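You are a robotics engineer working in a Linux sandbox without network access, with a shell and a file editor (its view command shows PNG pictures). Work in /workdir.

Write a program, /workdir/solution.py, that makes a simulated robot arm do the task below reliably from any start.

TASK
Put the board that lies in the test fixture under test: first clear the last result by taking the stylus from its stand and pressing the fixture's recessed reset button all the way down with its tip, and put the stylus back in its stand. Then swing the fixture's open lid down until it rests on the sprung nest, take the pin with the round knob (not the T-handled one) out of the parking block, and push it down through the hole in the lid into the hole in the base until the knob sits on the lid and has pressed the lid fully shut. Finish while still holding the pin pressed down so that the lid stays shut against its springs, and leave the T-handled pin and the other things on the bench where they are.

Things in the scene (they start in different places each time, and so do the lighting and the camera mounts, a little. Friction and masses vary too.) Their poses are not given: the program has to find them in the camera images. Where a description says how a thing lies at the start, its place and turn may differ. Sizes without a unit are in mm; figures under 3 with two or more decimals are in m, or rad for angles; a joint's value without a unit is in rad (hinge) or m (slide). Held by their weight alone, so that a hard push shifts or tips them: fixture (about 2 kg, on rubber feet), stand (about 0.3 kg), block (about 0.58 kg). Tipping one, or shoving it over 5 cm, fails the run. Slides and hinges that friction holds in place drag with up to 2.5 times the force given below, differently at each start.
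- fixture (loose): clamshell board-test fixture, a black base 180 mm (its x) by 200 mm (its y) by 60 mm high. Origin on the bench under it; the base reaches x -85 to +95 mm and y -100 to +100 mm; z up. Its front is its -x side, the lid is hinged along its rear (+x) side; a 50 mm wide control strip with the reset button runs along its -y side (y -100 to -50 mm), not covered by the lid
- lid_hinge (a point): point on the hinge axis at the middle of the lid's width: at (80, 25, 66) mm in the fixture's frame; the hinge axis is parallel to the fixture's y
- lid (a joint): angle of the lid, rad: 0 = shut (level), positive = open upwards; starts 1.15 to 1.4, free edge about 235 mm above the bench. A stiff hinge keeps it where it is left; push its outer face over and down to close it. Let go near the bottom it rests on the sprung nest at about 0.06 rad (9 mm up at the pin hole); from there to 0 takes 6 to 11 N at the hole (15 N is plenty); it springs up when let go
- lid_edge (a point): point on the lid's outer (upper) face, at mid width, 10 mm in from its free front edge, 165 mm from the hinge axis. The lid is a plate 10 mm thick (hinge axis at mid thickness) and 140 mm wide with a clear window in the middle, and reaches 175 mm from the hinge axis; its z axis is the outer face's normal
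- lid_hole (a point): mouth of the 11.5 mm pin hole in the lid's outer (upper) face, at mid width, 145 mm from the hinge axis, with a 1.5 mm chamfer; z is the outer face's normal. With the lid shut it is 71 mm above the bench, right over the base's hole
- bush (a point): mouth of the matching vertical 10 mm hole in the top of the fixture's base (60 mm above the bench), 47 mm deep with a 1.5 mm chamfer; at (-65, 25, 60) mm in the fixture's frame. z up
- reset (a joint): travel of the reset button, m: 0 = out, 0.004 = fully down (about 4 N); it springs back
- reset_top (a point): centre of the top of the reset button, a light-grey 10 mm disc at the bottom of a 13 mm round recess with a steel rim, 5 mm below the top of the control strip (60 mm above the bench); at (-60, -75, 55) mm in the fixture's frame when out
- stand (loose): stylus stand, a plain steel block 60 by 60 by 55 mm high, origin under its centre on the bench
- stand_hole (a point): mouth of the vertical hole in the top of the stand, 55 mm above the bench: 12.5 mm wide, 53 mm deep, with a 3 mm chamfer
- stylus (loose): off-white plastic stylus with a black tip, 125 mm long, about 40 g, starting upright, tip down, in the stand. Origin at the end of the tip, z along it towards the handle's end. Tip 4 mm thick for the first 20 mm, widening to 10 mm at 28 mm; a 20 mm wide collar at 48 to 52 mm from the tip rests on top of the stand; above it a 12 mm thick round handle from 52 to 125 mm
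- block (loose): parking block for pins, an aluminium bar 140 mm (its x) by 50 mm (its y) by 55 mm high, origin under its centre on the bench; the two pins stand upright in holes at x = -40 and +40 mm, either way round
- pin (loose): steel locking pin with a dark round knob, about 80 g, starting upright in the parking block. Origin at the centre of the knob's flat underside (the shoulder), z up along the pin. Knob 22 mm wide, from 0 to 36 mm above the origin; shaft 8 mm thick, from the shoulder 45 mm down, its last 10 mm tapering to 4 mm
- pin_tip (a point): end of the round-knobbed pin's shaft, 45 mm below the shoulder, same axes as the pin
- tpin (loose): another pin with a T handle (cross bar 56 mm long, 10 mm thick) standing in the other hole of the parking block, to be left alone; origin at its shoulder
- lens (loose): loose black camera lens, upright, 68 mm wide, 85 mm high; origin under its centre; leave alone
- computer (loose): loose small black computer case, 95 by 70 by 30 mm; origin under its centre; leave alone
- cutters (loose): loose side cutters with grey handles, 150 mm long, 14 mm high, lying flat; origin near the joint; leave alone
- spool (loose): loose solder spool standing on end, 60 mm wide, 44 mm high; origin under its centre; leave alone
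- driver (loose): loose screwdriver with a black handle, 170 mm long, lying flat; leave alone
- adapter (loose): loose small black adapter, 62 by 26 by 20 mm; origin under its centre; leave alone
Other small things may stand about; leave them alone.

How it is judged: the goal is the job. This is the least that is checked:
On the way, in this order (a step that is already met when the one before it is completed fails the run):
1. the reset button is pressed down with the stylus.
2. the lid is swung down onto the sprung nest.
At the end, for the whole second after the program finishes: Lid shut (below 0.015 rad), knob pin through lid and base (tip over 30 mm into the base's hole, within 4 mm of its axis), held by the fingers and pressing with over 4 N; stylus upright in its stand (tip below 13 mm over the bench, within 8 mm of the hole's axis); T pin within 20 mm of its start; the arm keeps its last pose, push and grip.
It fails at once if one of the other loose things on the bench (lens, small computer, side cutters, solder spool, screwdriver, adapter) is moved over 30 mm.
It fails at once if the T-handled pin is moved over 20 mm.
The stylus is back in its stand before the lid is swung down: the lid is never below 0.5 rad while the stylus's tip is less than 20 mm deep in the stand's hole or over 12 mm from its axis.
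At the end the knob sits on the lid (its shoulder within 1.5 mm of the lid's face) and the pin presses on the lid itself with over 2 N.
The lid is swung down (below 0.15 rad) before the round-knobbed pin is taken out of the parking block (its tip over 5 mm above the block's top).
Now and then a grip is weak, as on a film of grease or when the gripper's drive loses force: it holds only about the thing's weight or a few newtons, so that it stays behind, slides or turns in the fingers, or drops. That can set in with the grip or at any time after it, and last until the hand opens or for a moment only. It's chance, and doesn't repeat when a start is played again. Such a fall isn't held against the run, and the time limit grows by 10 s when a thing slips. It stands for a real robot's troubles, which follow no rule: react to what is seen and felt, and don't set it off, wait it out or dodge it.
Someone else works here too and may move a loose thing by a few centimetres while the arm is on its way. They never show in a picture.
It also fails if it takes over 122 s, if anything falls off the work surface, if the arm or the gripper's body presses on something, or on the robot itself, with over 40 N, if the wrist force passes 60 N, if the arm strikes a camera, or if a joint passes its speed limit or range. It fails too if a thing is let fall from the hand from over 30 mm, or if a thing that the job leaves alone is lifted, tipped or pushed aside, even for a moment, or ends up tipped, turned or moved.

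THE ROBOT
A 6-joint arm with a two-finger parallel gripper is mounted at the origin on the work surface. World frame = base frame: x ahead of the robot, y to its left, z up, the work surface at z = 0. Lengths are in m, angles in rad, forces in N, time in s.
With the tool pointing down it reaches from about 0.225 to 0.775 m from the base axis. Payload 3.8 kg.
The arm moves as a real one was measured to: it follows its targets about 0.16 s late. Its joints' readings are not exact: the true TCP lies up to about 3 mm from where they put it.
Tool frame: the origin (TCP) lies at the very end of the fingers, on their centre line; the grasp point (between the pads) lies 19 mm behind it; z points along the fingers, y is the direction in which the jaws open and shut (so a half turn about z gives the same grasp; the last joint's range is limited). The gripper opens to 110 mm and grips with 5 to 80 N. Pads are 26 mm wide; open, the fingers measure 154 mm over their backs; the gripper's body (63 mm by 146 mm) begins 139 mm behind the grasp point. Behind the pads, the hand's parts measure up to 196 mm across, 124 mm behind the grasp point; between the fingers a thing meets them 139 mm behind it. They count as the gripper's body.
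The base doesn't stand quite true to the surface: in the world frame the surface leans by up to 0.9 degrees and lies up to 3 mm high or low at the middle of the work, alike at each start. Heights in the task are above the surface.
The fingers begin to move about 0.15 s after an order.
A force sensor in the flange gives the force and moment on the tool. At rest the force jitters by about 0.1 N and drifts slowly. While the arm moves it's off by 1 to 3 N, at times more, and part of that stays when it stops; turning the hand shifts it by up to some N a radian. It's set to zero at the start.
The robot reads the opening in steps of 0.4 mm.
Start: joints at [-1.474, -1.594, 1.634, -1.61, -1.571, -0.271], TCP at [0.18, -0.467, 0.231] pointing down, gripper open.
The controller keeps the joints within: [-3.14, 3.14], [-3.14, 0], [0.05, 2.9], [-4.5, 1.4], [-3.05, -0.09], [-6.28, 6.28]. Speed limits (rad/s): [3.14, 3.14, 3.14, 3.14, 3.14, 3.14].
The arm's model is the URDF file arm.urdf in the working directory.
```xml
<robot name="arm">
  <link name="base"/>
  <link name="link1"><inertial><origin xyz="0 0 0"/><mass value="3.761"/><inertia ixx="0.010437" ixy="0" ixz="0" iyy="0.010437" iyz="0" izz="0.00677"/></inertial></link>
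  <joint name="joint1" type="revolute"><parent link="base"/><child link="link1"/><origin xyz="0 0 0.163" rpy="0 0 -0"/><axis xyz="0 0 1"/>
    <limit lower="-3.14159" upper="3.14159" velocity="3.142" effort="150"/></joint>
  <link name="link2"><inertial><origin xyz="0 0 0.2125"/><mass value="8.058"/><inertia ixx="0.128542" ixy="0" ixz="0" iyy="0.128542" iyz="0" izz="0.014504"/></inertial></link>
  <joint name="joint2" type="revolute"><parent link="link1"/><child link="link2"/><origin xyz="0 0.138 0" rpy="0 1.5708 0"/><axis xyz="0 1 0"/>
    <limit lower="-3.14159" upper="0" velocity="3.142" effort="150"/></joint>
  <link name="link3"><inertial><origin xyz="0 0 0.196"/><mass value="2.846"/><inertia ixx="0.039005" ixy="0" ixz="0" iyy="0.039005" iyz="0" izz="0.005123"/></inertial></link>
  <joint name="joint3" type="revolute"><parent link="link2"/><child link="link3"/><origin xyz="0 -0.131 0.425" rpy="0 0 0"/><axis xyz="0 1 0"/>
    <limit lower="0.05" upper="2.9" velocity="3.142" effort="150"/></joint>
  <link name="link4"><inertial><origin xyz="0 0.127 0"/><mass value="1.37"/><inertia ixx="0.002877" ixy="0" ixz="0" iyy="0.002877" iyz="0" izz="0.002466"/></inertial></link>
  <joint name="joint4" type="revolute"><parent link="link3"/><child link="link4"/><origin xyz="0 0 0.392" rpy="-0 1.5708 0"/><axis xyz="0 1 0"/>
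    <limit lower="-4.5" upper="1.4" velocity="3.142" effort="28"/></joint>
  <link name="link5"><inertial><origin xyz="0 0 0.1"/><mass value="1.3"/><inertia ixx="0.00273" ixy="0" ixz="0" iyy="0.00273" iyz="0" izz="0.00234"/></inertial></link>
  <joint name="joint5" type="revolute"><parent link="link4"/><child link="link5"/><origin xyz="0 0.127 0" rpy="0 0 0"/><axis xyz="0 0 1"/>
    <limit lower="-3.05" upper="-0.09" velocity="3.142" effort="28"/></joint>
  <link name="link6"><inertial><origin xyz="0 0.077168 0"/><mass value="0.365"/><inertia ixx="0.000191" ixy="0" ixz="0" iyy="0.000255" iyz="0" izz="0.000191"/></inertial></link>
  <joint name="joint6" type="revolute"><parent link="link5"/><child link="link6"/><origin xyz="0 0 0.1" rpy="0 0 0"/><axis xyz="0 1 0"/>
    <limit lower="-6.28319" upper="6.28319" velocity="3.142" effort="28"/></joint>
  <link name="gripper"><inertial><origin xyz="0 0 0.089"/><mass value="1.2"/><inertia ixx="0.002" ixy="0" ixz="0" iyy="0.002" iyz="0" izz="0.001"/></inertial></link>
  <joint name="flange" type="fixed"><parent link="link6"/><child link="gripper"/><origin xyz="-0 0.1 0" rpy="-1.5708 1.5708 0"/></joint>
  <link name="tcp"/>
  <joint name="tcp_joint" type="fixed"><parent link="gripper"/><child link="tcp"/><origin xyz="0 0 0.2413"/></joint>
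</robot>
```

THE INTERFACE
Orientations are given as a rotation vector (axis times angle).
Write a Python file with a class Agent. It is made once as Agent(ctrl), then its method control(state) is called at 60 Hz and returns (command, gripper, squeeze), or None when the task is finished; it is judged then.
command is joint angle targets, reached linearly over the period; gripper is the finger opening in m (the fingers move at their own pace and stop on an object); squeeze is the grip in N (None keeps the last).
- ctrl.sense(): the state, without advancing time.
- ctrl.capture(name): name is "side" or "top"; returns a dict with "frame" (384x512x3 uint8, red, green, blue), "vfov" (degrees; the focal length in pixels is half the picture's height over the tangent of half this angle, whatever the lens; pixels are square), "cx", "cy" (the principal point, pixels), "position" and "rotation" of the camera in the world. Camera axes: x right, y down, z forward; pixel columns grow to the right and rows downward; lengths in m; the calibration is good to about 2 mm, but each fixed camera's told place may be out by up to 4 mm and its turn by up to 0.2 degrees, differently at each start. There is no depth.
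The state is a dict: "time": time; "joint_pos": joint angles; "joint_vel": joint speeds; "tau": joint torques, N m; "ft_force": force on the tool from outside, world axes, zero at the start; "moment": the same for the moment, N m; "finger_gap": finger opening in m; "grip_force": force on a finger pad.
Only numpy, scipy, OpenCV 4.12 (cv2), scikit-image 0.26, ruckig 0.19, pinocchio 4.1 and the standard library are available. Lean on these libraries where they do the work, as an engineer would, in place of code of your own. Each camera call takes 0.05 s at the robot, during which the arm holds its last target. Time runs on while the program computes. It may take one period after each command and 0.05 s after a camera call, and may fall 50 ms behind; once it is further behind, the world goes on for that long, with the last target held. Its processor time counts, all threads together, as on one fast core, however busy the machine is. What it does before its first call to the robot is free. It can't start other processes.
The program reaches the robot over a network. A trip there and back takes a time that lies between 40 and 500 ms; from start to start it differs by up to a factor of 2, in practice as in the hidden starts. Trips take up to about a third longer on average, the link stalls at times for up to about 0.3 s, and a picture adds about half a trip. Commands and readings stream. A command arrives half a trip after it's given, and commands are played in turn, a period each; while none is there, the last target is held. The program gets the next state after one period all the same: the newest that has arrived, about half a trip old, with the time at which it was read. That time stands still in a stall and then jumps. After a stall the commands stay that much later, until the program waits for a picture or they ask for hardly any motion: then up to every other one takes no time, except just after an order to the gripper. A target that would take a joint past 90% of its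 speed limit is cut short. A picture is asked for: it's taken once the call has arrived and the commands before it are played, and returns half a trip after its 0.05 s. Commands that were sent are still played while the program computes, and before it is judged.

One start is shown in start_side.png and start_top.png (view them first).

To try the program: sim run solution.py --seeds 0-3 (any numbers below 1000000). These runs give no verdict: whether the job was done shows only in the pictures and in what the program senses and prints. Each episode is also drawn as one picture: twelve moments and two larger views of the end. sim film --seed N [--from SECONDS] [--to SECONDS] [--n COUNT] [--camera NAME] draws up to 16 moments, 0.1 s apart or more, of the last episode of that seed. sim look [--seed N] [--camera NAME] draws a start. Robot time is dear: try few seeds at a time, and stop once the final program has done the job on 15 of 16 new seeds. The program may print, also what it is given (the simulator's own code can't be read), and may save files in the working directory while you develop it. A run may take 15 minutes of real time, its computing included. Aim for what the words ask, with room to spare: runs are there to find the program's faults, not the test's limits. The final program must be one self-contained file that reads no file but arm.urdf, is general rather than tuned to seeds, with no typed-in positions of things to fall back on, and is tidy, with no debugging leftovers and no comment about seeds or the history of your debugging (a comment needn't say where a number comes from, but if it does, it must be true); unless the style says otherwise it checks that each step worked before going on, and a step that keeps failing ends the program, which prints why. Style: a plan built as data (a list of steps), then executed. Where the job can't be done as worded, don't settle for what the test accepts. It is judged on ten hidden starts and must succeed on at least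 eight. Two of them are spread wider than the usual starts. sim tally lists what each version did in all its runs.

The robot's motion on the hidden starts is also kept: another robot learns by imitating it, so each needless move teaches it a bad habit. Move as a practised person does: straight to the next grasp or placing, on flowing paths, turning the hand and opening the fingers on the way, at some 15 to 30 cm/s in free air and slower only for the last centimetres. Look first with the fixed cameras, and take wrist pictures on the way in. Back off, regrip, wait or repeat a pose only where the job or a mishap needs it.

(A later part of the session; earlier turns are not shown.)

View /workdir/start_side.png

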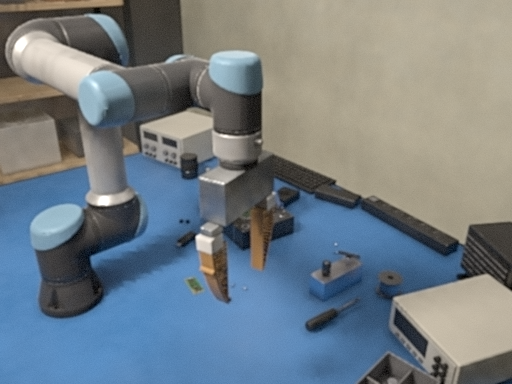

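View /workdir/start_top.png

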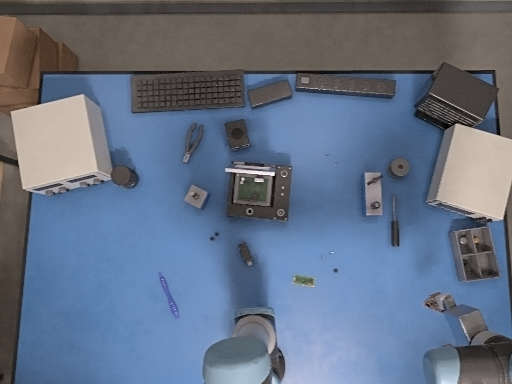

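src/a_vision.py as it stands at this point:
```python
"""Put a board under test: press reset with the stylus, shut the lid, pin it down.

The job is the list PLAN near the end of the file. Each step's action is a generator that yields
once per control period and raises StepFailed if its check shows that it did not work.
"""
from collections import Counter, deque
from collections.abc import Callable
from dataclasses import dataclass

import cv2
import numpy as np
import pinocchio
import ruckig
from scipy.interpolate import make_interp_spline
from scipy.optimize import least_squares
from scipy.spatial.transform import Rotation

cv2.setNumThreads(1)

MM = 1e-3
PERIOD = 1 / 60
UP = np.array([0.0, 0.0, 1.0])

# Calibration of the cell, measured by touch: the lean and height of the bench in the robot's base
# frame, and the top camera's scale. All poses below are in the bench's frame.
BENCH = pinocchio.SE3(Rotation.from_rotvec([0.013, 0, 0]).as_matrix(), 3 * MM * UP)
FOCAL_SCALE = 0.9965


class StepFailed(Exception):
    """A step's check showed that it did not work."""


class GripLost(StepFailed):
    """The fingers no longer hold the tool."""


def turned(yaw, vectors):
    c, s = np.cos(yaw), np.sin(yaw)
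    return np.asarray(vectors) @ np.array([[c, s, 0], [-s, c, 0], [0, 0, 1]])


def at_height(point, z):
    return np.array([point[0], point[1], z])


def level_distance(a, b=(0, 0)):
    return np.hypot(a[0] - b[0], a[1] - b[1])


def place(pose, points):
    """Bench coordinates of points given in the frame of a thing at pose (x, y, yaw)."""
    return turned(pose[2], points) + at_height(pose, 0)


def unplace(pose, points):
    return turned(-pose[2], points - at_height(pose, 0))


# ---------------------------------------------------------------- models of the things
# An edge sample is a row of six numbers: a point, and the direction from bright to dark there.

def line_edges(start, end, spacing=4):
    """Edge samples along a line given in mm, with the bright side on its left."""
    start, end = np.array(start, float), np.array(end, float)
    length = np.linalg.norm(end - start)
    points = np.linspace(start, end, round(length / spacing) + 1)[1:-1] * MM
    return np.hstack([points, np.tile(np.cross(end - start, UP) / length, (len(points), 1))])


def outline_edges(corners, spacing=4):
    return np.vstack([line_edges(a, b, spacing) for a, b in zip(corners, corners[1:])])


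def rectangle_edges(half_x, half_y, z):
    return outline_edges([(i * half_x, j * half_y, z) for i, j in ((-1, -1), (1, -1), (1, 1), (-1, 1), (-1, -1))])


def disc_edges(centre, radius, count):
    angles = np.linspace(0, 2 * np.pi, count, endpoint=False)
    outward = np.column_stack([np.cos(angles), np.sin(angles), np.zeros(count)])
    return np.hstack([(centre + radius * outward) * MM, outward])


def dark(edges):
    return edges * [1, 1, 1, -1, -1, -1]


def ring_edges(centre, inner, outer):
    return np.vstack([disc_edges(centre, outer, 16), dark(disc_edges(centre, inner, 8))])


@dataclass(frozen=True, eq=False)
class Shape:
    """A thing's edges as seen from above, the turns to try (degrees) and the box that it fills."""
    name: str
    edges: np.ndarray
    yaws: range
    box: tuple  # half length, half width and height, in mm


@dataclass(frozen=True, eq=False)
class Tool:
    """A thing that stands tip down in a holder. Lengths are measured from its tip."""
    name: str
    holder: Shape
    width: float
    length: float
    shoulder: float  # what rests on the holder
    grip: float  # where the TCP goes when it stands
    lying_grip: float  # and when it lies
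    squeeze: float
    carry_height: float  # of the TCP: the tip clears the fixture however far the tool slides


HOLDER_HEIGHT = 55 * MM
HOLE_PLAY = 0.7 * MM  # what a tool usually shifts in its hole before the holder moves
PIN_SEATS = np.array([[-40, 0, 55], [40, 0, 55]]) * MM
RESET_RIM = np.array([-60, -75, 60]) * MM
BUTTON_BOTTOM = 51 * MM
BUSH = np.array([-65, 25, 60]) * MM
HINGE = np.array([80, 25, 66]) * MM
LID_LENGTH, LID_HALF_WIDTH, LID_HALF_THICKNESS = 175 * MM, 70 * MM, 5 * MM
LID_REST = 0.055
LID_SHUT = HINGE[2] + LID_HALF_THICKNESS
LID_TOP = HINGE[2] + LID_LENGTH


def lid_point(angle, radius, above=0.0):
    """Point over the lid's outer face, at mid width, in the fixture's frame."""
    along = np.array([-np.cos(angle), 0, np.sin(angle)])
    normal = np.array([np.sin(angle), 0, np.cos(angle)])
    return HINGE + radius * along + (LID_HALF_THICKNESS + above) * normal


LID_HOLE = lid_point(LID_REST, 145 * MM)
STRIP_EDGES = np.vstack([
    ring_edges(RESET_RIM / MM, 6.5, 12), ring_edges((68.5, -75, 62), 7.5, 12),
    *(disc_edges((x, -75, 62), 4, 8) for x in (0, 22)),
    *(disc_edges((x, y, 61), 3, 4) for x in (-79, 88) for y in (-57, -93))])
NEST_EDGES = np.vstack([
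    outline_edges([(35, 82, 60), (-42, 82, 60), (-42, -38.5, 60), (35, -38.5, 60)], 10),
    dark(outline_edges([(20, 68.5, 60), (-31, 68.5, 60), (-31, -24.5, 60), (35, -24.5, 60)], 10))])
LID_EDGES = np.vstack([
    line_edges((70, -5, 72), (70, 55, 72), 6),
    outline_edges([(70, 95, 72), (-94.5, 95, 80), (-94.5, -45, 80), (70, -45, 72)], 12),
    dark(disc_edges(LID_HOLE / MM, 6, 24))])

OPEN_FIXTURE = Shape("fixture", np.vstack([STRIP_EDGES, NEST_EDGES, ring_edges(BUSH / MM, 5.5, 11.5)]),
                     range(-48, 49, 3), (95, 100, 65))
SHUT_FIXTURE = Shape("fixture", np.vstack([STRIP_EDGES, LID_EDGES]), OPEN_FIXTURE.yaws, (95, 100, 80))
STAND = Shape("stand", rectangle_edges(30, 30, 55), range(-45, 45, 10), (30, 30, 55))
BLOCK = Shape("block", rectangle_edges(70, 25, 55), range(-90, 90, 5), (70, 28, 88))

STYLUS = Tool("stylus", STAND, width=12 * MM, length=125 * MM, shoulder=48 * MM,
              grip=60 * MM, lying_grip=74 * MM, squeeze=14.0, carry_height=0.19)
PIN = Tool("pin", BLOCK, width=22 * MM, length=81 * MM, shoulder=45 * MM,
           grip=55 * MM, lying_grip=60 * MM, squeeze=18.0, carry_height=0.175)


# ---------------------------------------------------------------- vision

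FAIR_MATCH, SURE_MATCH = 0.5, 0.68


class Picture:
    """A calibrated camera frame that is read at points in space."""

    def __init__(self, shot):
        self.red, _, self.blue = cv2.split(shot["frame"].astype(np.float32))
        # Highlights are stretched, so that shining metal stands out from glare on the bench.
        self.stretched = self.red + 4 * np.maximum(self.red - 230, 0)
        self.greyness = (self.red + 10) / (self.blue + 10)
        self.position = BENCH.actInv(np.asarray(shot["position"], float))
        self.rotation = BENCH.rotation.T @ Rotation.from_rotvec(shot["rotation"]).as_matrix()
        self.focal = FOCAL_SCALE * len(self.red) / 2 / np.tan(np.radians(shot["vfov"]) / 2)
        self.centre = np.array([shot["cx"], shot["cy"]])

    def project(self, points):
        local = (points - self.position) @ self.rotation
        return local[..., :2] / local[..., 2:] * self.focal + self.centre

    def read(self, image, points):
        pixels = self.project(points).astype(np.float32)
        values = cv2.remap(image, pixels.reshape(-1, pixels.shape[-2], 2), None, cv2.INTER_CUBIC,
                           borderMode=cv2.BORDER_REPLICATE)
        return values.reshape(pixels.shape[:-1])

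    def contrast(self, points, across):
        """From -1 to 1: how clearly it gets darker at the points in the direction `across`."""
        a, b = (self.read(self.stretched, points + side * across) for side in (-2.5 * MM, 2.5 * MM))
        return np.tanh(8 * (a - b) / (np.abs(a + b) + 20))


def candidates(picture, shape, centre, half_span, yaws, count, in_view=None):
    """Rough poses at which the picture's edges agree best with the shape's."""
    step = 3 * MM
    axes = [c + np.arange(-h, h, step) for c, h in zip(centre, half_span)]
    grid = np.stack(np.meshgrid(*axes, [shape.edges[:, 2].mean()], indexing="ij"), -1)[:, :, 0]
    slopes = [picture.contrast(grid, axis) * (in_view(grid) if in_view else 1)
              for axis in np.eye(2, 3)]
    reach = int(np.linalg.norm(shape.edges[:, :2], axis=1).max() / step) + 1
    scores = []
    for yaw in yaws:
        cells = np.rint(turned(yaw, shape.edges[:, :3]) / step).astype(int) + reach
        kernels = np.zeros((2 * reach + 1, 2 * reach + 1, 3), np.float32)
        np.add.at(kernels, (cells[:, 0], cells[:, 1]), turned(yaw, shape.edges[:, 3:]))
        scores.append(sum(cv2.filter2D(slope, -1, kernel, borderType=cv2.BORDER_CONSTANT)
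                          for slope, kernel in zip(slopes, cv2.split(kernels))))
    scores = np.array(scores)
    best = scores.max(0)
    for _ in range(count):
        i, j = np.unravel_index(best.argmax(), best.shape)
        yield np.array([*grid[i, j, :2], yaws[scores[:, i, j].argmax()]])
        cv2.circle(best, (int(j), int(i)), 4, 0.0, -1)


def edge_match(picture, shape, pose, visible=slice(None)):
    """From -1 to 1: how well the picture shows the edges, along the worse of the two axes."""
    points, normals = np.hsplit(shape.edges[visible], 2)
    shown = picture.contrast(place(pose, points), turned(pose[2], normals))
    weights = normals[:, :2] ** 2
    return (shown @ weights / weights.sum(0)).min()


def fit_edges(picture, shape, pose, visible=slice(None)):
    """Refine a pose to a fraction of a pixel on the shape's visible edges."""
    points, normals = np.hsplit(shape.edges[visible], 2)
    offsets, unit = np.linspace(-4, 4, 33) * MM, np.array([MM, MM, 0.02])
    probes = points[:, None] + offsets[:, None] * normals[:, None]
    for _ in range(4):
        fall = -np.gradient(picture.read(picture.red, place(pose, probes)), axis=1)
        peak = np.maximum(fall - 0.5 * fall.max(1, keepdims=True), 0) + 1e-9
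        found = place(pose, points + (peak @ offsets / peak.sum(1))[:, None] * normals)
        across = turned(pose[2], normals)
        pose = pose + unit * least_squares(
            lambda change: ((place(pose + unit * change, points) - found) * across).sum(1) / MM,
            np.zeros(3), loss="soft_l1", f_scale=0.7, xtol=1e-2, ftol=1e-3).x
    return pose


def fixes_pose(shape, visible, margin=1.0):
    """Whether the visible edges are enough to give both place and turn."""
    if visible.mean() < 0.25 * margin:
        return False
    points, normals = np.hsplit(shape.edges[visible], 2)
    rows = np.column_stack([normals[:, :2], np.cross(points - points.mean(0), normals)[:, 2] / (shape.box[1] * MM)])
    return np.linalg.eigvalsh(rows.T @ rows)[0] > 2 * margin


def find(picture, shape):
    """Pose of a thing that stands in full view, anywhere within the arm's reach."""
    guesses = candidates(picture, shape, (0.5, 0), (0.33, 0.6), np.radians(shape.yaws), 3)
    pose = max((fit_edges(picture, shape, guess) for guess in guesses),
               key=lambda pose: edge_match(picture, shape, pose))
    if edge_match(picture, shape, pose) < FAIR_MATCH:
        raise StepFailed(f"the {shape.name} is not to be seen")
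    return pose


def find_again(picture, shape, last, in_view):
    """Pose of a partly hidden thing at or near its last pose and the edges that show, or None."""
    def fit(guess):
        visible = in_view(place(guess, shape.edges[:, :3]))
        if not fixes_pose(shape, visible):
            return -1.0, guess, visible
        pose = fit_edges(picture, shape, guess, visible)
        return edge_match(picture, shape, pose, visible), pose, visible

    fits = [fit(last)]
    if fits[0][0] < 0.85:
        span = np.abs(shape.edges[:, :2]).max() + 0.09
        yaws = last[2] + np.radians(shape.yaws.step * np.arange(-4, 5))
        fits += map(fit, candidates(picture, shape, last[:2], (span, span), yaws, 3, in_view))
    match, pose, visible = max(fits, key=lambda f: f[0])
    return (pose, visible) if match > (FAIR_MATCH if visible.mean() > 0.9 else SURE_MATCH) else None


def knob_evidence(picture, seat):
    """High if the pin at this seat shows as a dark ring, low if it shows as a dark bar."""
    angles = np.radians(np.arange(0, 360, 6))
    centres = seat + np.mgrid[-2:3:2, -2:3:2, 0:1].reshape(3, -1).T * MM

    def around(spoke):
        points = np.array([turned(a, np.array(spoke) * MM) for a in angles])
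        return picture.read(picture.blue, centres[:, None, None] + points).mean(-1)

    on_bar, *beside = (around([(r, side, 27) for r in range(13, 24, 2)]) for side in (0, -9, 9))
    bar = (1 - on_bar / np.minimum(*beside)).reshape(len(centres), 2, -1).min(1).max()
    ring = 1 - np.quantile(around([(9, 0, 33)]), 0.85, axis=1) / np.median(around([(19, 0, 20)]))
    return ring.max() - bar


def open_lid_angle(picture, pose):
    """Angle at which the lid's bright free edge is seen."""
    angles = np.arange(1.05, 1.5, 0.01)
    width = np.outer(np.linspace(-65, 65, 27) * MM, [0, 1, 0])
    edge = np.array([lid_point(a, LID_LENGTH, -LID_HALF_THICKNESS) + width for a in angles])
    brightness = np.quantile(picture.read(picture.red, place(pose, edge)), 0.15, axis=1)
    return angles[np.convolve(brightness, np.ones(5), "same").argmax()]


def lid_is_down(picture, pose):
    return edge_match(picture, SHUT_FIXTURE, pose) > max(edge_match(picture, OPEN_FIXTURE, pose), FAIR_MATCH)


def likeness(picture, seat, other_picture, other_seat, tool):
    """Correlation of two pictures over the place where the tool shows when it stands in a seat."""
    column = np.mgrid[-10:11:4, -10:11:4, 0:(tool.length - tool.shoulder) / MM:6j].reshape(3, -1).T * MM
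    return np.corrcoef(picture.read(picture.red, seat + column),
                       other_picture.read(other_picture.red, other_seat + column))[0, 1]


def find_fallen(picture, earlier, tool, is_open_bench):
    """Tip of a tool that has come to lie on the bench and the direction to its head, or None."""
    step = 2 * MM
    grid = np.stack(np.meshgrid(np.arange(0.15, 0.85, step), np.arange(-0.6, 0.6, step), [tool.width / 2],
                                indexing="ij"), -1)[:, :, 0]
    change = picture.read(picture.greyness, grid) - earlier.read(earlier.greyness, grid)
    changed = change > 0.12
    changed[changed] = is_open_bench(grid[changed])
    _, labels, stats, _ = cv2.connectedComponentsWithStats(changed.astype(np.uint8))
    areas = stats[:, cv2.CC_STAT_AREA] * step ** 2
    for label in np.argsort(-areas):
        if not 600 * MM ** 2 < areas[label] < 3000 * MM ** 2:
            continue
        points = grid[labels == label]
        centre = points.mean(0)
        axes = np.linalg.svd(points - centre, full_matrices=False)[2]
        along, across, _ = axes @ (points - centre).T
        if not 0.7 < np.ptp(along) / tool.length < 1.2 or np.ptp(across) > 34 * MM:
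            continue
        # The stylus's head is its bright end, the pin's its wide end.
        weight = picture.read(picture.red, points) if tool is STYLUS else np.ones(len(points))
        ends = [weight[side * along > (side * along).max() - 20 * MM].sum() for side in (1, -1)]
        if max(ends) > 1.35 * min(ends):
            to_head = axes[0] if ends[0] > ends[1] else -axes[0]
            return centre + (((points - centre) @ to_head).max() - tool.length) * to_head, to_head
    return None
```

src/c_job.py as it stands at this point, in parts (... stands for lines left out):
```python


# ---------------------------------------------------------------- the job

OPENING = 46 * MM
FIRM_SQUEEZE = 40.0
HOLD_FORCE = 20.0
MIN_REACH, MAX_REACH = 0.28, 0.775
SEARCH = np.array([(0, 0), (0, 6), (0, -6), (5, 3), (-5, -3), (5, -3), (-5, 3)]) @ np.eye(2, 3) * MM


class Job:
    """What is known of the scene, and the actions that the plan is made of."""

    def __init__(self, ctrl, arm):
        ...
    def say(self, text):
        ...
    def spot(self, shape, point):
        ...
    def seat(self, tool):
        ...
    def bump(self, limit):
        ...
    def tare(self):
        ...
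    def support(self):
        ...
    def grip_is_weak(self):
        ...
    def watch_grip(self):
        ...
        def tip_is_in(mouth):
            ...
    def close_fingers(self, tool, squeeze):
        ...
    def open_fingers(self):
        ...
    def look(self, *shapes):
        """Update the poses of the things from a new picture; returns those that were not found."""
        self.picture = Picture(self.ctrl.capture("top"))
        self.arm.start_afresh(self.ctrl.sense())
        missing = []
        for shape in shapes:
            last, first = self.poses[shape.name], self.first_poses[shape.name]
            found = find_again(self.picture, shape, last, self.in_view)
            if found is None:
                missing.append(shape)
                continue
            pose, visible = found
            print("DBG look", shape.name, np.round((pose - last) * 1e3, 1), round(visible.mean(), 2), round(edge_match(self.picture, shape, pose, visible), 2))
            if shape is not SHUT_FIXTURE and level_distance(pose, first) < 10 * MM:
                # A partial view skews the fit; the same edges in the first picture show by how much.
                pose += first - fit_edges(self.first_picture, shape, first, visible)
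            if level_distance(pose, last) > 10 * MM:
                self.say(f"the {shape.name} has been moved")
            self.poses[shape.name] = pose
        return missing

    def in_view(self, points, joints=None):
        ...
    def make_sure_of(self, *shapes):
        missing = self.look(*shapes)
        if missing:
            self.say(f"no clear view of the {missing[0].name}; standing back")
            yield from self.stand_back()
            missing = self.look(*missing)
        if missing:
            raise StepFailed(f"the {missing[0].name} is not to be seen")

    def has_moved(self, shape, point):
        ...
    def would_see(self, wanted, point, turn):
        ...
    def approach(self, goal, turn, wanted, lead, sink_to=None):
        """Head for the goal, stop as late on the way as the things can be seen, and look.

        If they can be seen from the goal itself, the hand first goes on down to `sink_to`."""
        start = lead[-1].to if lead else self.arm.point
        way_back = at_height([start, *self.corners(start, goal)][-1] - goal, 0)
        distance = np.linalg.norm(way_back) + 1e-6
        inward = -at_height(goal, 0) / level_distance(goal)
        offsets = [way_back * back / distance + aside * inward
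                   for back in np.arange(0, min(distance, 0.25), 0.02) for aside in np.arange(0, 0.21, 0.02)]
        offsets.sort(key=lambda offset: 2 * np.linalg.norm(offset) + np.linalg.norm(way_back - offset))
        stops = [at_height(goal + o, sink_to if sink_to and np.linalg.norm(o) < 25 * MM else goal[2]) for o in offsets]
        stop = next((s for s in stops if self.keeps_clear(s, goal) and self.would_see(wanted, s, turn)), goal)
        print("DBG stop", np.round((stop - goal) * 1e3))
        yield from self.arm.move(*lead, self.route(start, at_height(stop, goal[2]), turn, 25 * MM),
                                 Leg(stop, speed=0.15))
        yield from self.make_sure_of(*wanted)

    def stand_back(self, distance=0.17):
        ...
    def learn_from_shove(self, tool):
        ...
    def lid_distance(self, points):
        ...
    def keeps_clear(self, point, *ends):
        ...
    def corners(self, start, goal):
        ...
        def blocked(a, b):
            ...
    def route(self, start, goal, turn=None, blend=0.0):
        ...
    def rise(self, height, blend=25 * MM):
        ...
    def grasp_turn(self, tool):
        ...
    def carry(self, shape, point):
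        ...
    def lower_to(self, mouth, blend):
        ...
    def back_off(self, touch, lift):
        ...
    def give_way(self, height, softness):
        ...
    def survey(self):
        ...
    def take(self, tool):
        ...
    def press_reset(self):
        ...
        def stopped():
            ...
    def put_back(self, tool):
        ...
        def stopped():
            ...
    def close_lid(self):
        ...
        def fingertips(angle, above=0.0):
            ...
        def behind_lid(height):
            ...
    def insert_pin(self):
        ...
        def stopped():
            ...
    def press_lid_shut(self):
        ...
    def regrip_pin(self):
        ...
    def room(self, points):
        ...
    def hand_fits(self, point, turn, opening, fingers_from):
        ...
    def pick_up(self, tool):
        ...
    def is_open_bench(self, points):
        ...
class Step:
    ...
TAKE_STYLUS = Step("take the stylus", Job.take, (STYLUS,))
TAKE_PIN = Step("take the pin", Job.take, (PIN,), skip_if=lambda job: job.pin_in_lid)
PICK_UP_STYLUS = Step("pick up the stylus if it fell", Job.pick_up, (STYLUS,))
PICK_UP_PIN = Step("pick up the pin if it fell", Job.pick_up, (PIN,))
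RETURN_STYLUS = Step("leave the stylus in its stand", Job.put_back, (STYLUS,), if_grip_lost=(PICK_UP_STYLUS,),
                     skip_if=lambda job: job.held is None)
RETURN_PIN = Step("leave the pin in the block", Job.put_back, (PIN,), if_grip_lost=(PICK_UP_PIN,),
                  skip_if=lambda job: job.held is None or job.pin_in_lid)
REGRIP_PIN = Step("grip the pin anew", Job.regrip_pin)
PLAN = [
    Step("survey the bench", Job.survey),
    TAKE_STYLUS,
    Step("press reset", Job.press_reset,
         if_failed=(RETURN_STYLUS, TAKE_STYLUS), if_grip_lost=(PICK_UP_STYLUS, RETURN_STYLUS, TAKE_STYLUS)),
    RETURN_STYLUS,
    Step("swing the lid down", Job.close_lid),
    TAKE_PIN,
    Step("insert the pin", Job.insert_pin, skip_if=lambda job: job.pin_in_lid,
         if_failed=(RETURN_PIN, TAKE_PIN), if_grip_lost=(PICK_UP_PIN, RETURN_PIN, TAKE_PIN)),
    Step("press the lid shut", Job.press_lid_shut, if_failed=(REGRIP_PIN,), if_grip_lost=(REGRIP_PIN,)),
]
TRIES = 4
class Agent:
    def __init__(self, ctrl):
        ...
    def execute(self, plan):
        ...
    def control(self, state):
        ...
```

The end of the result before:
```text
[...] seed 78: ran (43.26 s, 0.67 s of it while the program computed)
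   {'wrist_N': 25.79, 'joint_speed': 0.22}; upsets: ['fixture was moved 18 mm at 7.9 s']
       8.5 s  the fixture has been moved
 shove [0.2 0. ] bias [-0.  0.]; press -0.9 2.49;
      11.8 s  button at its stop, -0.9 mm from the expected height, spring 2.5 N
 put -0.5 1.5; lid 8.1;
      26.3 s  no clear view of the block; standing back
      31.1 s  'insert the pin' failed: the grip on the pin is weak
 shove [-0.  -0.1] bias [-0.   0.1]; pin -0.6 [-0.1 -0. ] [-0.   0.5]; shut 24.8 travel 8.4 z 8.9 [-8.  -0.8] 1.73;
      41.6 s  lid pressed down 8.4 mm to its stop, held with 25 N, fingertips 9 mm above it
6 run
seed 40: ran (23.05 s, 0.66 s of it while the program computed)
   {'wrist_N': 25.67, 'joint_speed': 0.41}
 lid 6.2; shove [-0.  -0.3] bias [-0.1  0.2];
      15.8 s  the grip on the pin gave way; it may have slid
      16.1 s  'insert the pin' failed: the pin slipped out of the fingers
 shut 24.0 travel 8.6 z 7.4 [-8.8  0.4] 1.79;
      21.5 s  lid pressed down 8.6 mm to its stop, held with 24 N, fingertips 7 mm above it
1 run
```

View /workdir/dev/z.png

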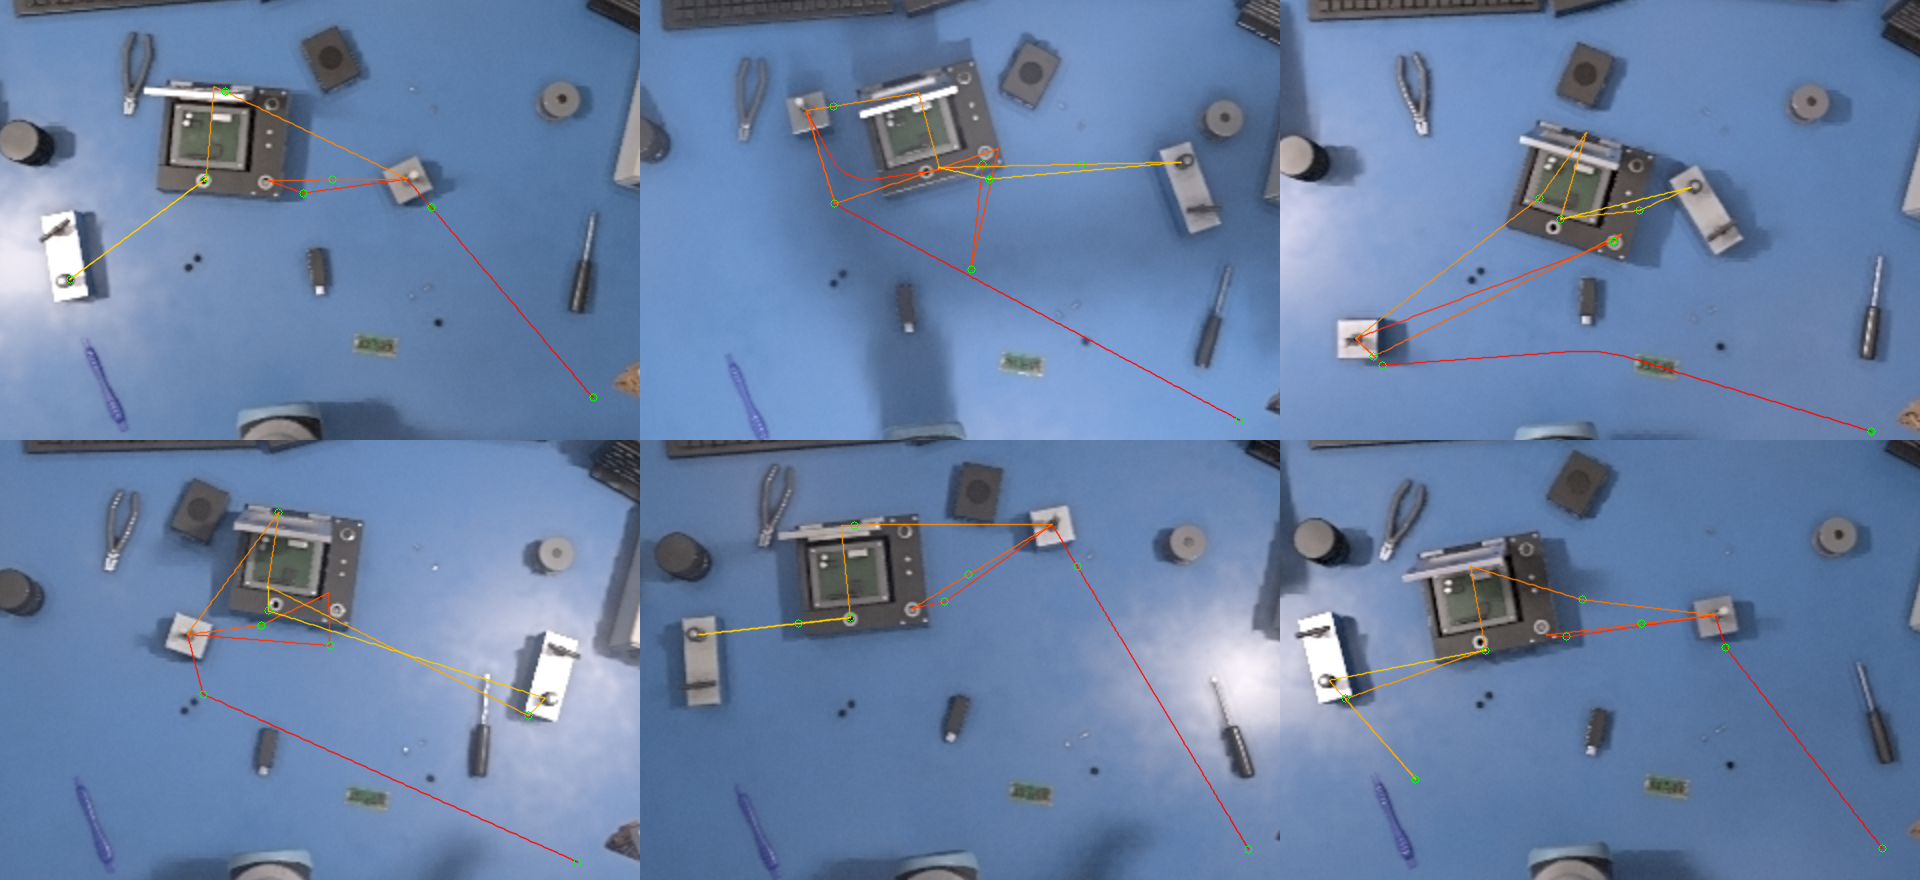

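```bash
cd /workdir; python3 - <<'E'
def rep(a,b):
    global s
    assert a in s,a
    s=s.replace(a,b)
s=open('src/a_vision.py').read()
rep('''    return (pose, visible) if match > (FAIR_MATCH if visible.mean() > 0.9 else SURE_MATCH) else None''','''    plausible = visible.mean() > 0.9 or level_distance(pose, last) < 2.5 * MM
    return (pose, visible) if match > (FAIR_MATCH if plausible else SURE_MATCH) else None''')
open('src/a_vision.py','w').write(s)
s=open('src/c_job.py').read()
rep('''        missing = self.look(*shapes)
        if missing:
            self.say''','''        """Look at the things, standing back if need be; the fixture is followed whenever it shows."""
        missing = [shape for shape in self.look(*dict.fromkeys([*shapes, self.fixture])) if shape in shapes]
        if missing:
            self.say''')
rep("HOLD_FORCE = 20.0","HOLD_FORCE = 21.0")
rep("SEARCH = np","# Offsets at which a tip tries for a hole in turn.\nSEARCH = np")
open('src/c_job.py','w').write(s)
E
cat src/[abc]_*.py | grep -v 'print("DBG' > solution.py; python3 -c "import solution"; wc solution.py; awk 'length>120{print FNR": "length}' solution.py; sed -n '/- the arm$/,/- the steps$/p' solution.py | head -150; sed -n '/- the plan$/,$p' solution.py
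```

```bash
cd /workdir; sim run solution.py --seeds 1000-1007 | tee dev/final1.txt | grep -v -e done: -e printed: | sed 's/peaks.*limit)://'
```

```text
 1113  6491 54925 solution.py
575: 121
# ---------------------------------------------------------------- the arm

FAST = 0.28
TURN_SPEED = 1.4


@dataclass
class Leg:
    """A move to a point or along a curve of points. The next leg sets in `blend` before its end."""
    to: np.ndarray
    turn: Rotation = None
    speed: float = FAST
    blend: float = 0.0


def rounded(points, cut=0.05):
    """The polyline through the points with its corners rounded off."""
    curve, share = [], np.linspace(0, 1, 15)[:, None]
    for before, corner, after in zip(points, points[1:], points[2:]):
        a, b = ((p - corner) * min(0.5, cut / (np.linalg.norm(p - corner) + 1e-9)) for p in (before, after))
        curve.extend(corner + (1 - share) ** 2 * a + share ** 2 * b)
    return np.array([*curve, points[-1]])


def progress(length, speed):
    """Share of a smooth rest-to-rest move that is done after each period."""
    task = ruckig.InputParameter(1)
    task.current_position, task.target_position = [0.0], [length]
    task.max_velocity, task.max_acceleration, task.max_jerk = [speed], [0.9], [6.0]
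    path = ruckig.Trajectory(1)
    ruckig.Ruckig(1).calculate(task, path)
    times = np.arange(PERIOD, path.duration, PERIOD)
    return np.array([path.at_time(t)[0][0] / length for t in times] + [1.0])


class Arm:
    """Kinematics, the targets being sent and the recent readings."""

    def __init__(self):
        self.model = pinocchio.buildModelFromUrdf("arm.urdf")
        self.model.jointPlacements[1] = BENCH.actInv(self.model.jointPlacements[1])
        self.data = self.model.createData()
        self.tcp = self.model.getFrameId("tcp")
        self.joints = self.point = self.turn = self.state = None
        self.opening, self.squeeze = 110 * MM, 20.0
        self.readings = deque(maxlen=600)  # rows of TCP position, force and moment

    def forward(self, joints):
        pinocchio.framesForwardKinematics(self.model, self.data, joints)
        frame = self.data.oMf[self.tcp]
        return frame.translation.copy(), frame.rotation.copy()

    def inverse(self, point, turn):
        """Joint angles for a pose of the TCP, or None if it is out of reach."""
        joints, wanted = self.joints.copy(), turn.as_matrix()
        for _ in range(40):
            at, rotation = self.forward(joints)
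            error = np.concatenate([point - at, pinocchio.log3(wanted @ rotation.T)])
            if np.abs(error).max() < 1e-6:
                return joints
            jacobian = pinocchio.computeFrameJacobian(self.model, self.data, joints, self.tcp,
                                                      pinocchio.LOCAL_WORLD_ALIGNED)
            change = np.linalg.solve(jacobian, error)
            joints = np.clip(joints + change * min(1, 0.4 / np.abs(change).max()),
                             self.model.lowerPositionLimit + 0.05, self.model.upperPositionLimit - 0.05)
        return None

    def update(self, state):
        at, rotation = self.forward(np.asarray(state["joint_pos"]))
        if self.state is None:
            self.joints, self.point, self.turn = np.array(state["joint_pos"]), at, Rotation.from_matrix(rotation)
        if self.state is None or state["time"] > self.state["time"]:
            self.readings.append(np.concatenate([at, state["ft_force"], state["moment"]]))
        self.state = state

    def start_afresh(self, state):
        """Keep only this reading, so that older ones from a move do not enter the averages."""
        self.update(state)
        self.readings = deque([self.readings[-1]], self.readings.maxlen)

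    def recent(self, count):
        return np.mean([self.readings[-i] for i in range(1, min(count, len(self.readings)) + 1)], axis=0)

    def position(self):
        return self.recent(1)[:3]

    def force(self, count=3):
        return self.recent(count)[3:6]

    def side_force(self, count=3):
        """Level force near the fingertips, from the moments, which are steadier than the forces."""
        moment = self.recent(count)[6:]
        return np.array([-moment[1], moment[0], 0]) / 0.27

    def in_view(self, eye, points, joints):
        """Which of the points the arm, taken as a chain of balls, leaves in sight of the eye."""
        tcp, rotation = self.forward(np.asarray(joints))
        _, jaw, along = rotation.T
        elbow, wrist1, wrist2, wrist3 = (self.data.oMi[i].translation for i in range(3, 7))
        finger = (max(self.opening, 22 * MM) / 2 + 0.012) * jaw
        rods = [(elbow, wrist1, 0.05), (1.3 * wrist1 - 0.3 * wrist2, wrist2, 0.048),
                (1.4 * wrist2 - 0.4 * wrist3, wrist3, 0.048), (wrist3 - 0.045 * along, tcp - 0.25 * along, 0.047),
                (tcp, tcp + 0.06 * along, 0.014)]
        rods += [(tcp - back * along - 0.054 * jaw, tcp - back * along + 0.054 * jaw, 0.04) for back in (0.17, 0.22)]
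        rods += [(tcp + side * finger, tcp + side * finger - 0.14 * along, 0.023) for side in (-1, 1)]
        centres = np.vstack([np.linspace(a, b, 9) for a, b, _ in rods]) - eye
        radii = np.repeat([radius for _, _, radius in rods], 9)
        rays = (points - eye) / np.linalg.norm(points - eye, axis=-1, keepdims=True)
        return ((centres ** 2).sum(1) - (rays @ centres.T) ** 2 > radii ** 2).all(-1)

    def force_before_stop(self):
        """Upward force over the last millimetres of a descent, less that in the free air above."""
        rows = np.array(self.readings)[::-1]
        above = rows[:, 2] - rows[0, 2]
        descent = np.cumprod((above < 10 * MM) & (above > np.maximum.accumulate(above) - 0.5 * MM)) > 0
        near, free = descent & (above > 1.6 * MM) & (above < 3.2 * MM), descent & (above > 5.5 * MM)
        return np.median(rows[near, 5]) - np.median(rows[free, 5]) if near.any() and free.any() else 0.0

    def last_height_free(self, limit):
        """Height of the TCP when the upward force was last below the limit."""
        return next((row[2] for row in reversed(self.readings) if row[5] < limit), self.position()[2])

    def pointing_down(self, yaw):
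        """Fingers down and jaws across the heading yaw: the nearer of the two such orientations."""
        turns = [Rotation.from_euler("xz", [np.pi, yaw + half]) for half in (0, np.pi)]
        return min(turns, key=lambda turn: (turn * self.turn.inv()).magnitude())

    def aim(self, point, turn=None):
        turn = self.turn if turn is None else turn
        joints = self.inverse(point, turn)
        if joints is None:
            raise StepFailed(f"{np.round(point, 3)} is out of reach")
        self.joints, self.point, self.turn = joints, np.array(point), turn

    def move(self, *legs, until=None):
        """Follow the legs as one flowing path; returns whether `until` cut it short."""
        point, turn, start, pieces = self.point, self.turn, 0, []
        for leg in legs:
            goal_turn = turn if leg.turn is None else leg.turn
            curve, spin = np.vstack([point, leg.to]), (goal_turn * turn.inv()).as_rotvec()
            run = np.append(0, np.cumsum(np.linalg.norm(np.diff(curve, axis=0), axis=1) + 1e-6))
            length = max(run[-1], np.linalg.norm(spin) * leg.speed / TURN_SPEED)
            done = progress(length, leg.speed)
            pieces.append((start, done, make_interp_spline(run / run[-1], curve - point, k=1), spin))
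            start += np.argmax((1 - done) * length <= leg.blend) + 1
            point, turn = curve[-1], goal_turn
        ticks = np.arange(max(begin + len(done) for begin, done, _, _ in pieces))
        points, turns = self.point, self.turn
        for begin, done, shift, spin in pieces:
            share = np.interp(ticks, begin + np.arange(len(done)), done, left=0)
# ---------------------------------------------------------------- the plan

@dataclass(frozen=True)
class Step:
    """An action of the Job, and the steps to take after a mishap before trying it again."""
    name: str
    action: Callable
    arguments: tuple = ()
    if_failed: tuple = ()
    if_grip_lost: tuple = ()
    skip_if: Callable = None


TAKE_STYLUS = Step("take the stylus", Job.take, (STYLUS,))
TAKE_PIN = Step("take the pin", Job.take, (PIN,), skip_if=lambda job: job.pin_in_lid)
PICK_UP_STYLUS = Step("pick up the stylus if it fell", Job.pick_up, (STYLUS,))
PICK_UP_PIN = Step("pick up the pin if it fell", Job.pick_up, (PIN,))
RETURN_STYLUS = Step("leave the stylus in its stand", Job.put_back, (STYLUS,), if_grip_lost=(PICK_UP_STYLUS,),
                     skip_if=lambda job: job.held is None)
RETURN_PIN = Step("leave the pin in the block", Job.put_back, (PIN,), if_grip_lost=(PICK_UP_PIN,),
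                  skip_if=lambda job: job.held is None or job.pin_in_lid)
REGRIP_PIN = Step("grip the pin anew", Job.regrip_pin)

PLAN = [
    Step("survey the bench", Job.survey),
    TAKE_STYLUS,
    Step("press reset", Job.press_reset,
         if_failed=(RETURN_STYLUS, TAKE_STYLUS), if_grip_lost=(PICK_UP_STYLUS, RETURN_STYLUS, TAKE_STYLUS)),
    RETURN_STYLUS,
    Step("swing the lid down", Job.close_lid),
    TAKE_PIN,
    Step("insert the pin", Job.insert_pin, skip_if=lambda job: job.pin_in_lid,
         if_failed=(RETURN_PIN, TAKE_PIN), if_grip_lost=(PICK_UP_PIN, RETURN_PIN, TAKE_PIN)),
    Step("press the lid shut", Job.press_lid_shut, if_failed=(REGRIP_PIN,), if_grip_lost=(REGRIP_PIN,)),
]
TRIES = 4


class Agent:
    def __init__(self, ctrl):
        self.arm = Arm()
        self.job = Job(ctrl, self.arm)
        self.periods = self.execute(PLAN)

    def execute(self, plan):
        job, queue, failures = self.job, list(plan), Counter()
        while queue:
            step = queue.pop(0)
            if step.skip_if and step.skip_if(job):
                continue
            try:
                for _ in step.action(job, *step.arguments):
                    yield True
                    job.watch_grip()
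                job.say(f"done: {step.name}")
            except StepFailed as failure:
                failures[step.name] += 1
                if failures[step.name] == TRIES:
                    job.say(f"giving up, '{step.name}' failed {TRIES} times: {failure}")
                    return
                job.say(f"'{step.name}' failed: {failure}")
                queue[:0] = [*(step.if_grip_lost if isinstance(failure, GripLost) else step.if_failed), step]

    def control(self, state):
        self.arm.update(state)
        if not next(self.periods, False):
            return None
        return self.arm.joints, self.arm.opening, self.arm.squeeze
```

```text
seed 1000: ran (37.55 s, 0.66 s of it while the program computed)
   {'wrist_N': 34.6, 'joint_speed': 0.26}; upsets: ['fixture was moved 30 mm at 6.5 s']
       7.6 s  the fixture has been moved
      10.5 s  button at its stop, -1.6 mm from the expected height, spring 3.2 N
      36.0 s  lid pressed down 9.9 mm to its stop, held with 25 N, fingertips 9 mm above it
seed 1001: ran (35.48 s, 0.66 s of it while the program computed)
   {'wrist_N': 27.89, 'joint_speed': 0.22}; upsets: ['fixture was moved 31 mm at 7.1 s']
       7.6 s  the fixture has been moved
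      10.2 s  button at its stop, -0.7 mm from the expected height, spring 2.2 N
      34.0 s  lid pressed down 8.1 mm to its stop, held with 26 N, fingertips 9 mm above it
seed 1002: ran (43.13 s, 0.68 s of it while the program computed)
   {'wrist_N': 27.66, 'joint_speed': 0.28}
      13.9 s  button at its stop, -9.9 mm from the expected height, spring 2.1 N
      38.4 s  'press the lid shut' failed: the pin slides in the fingers
      41.7 s  lid pressed down 5.9 mm to its stop, held with 24 N, fingertips 10 mm above it
seed 1003: ran (38.44 s, 0.62 s of it while the program computed)
   {'wrist_N': 25.04, 'joint_speed': 0.23}; upsets: ['fixture was moved 34 mm at 3.0 s']
       3.3 s  the fixture has been moved
      11.3 s  button at its stop, -1.0 mm from the expected height, spring 2.1 N
      36.8 s  lid pressed down 8.5 mm to its stop, held with 24 N, fingertips 9 mm above it
seed 1004: ran (39.73 s, 0.59 s of it while the program computed)
   {'wrist_N': 25.03, 'joint_speed': 0.32}; upsets: ['fixture was moved 32 mm at 6.1 s']
       9.5 s  the fixture has been moved
      12.9 s  button at its stop, -1.1 mm from the expected height, spring 2.3 N
      38.2 s  lid pressed down 7.4 mm to its stop, held with 24 N, fingertips 10 mm above it
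seed 1005: ran (42.85 s, 0.57 s of it while the program computed)
   {'wrist_N': 29.4, 'joint_speed': 0.27}
      13.9 s  button at its stop, -1.5 mm from the expected height, spring 2.5 N
      41.2 s  lid pressed down 10.0 mm to its stop, held with 26 N, fingertips 9 mm above it
seed 1006: ran (35.75 s, 0.65 s of it while the program computed)
   {'wrist_N': 26.68, 'joint_speed': 0.32}; upsets: ['fixture was moved 27 mm at 6.8 s']
       7.5 s  the fixture has been moved
      10.2 s  button at its stop, -1.0 mm from the expected height, spring 2.7 N
      34.3 s  lid pressed down 7.5 mm to its stop, held with 26 N, fingertips 8 mm above it
seed 1007: ran (37.31 s, 0.69 s of it while the program computed)
   {'wrist_N': 27.31, 'joint_speed': 0.23}; upsets: ['fixture was moved 19 mm at 7.2 s']
       8.2 s  the fixture has been moved
      11.1 s  button at its stop, -0.9 mm from the expected height, spring 2.2 N
      35.8 s  lid pressed down 9.3 mm to its stop, held with 27 N, fingertips 8 mm above it
seed 1000 drawn, picture: /workdir/pics/film_76_1000.png
seed 1001 drawn, picture: /workdir/pics/film_76_1001.png
seed 1002 drawn, picture: /workdir/pics/film_76_1002.png
seed 1003 drawn, picture: /workdir/pics/film_76_1003.png
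seed 1004 drawn, picture: /workdir/pics/film_76_1004.png
seed 1005 drawn, picture: /workdir/pics/film_76_1005.png
seed 1006 drawn, picture: /workdir/pics/film_76_1006.png
seed 1007 drawn, picture: /workdir/pics/film_76_1007.png
8 run
```

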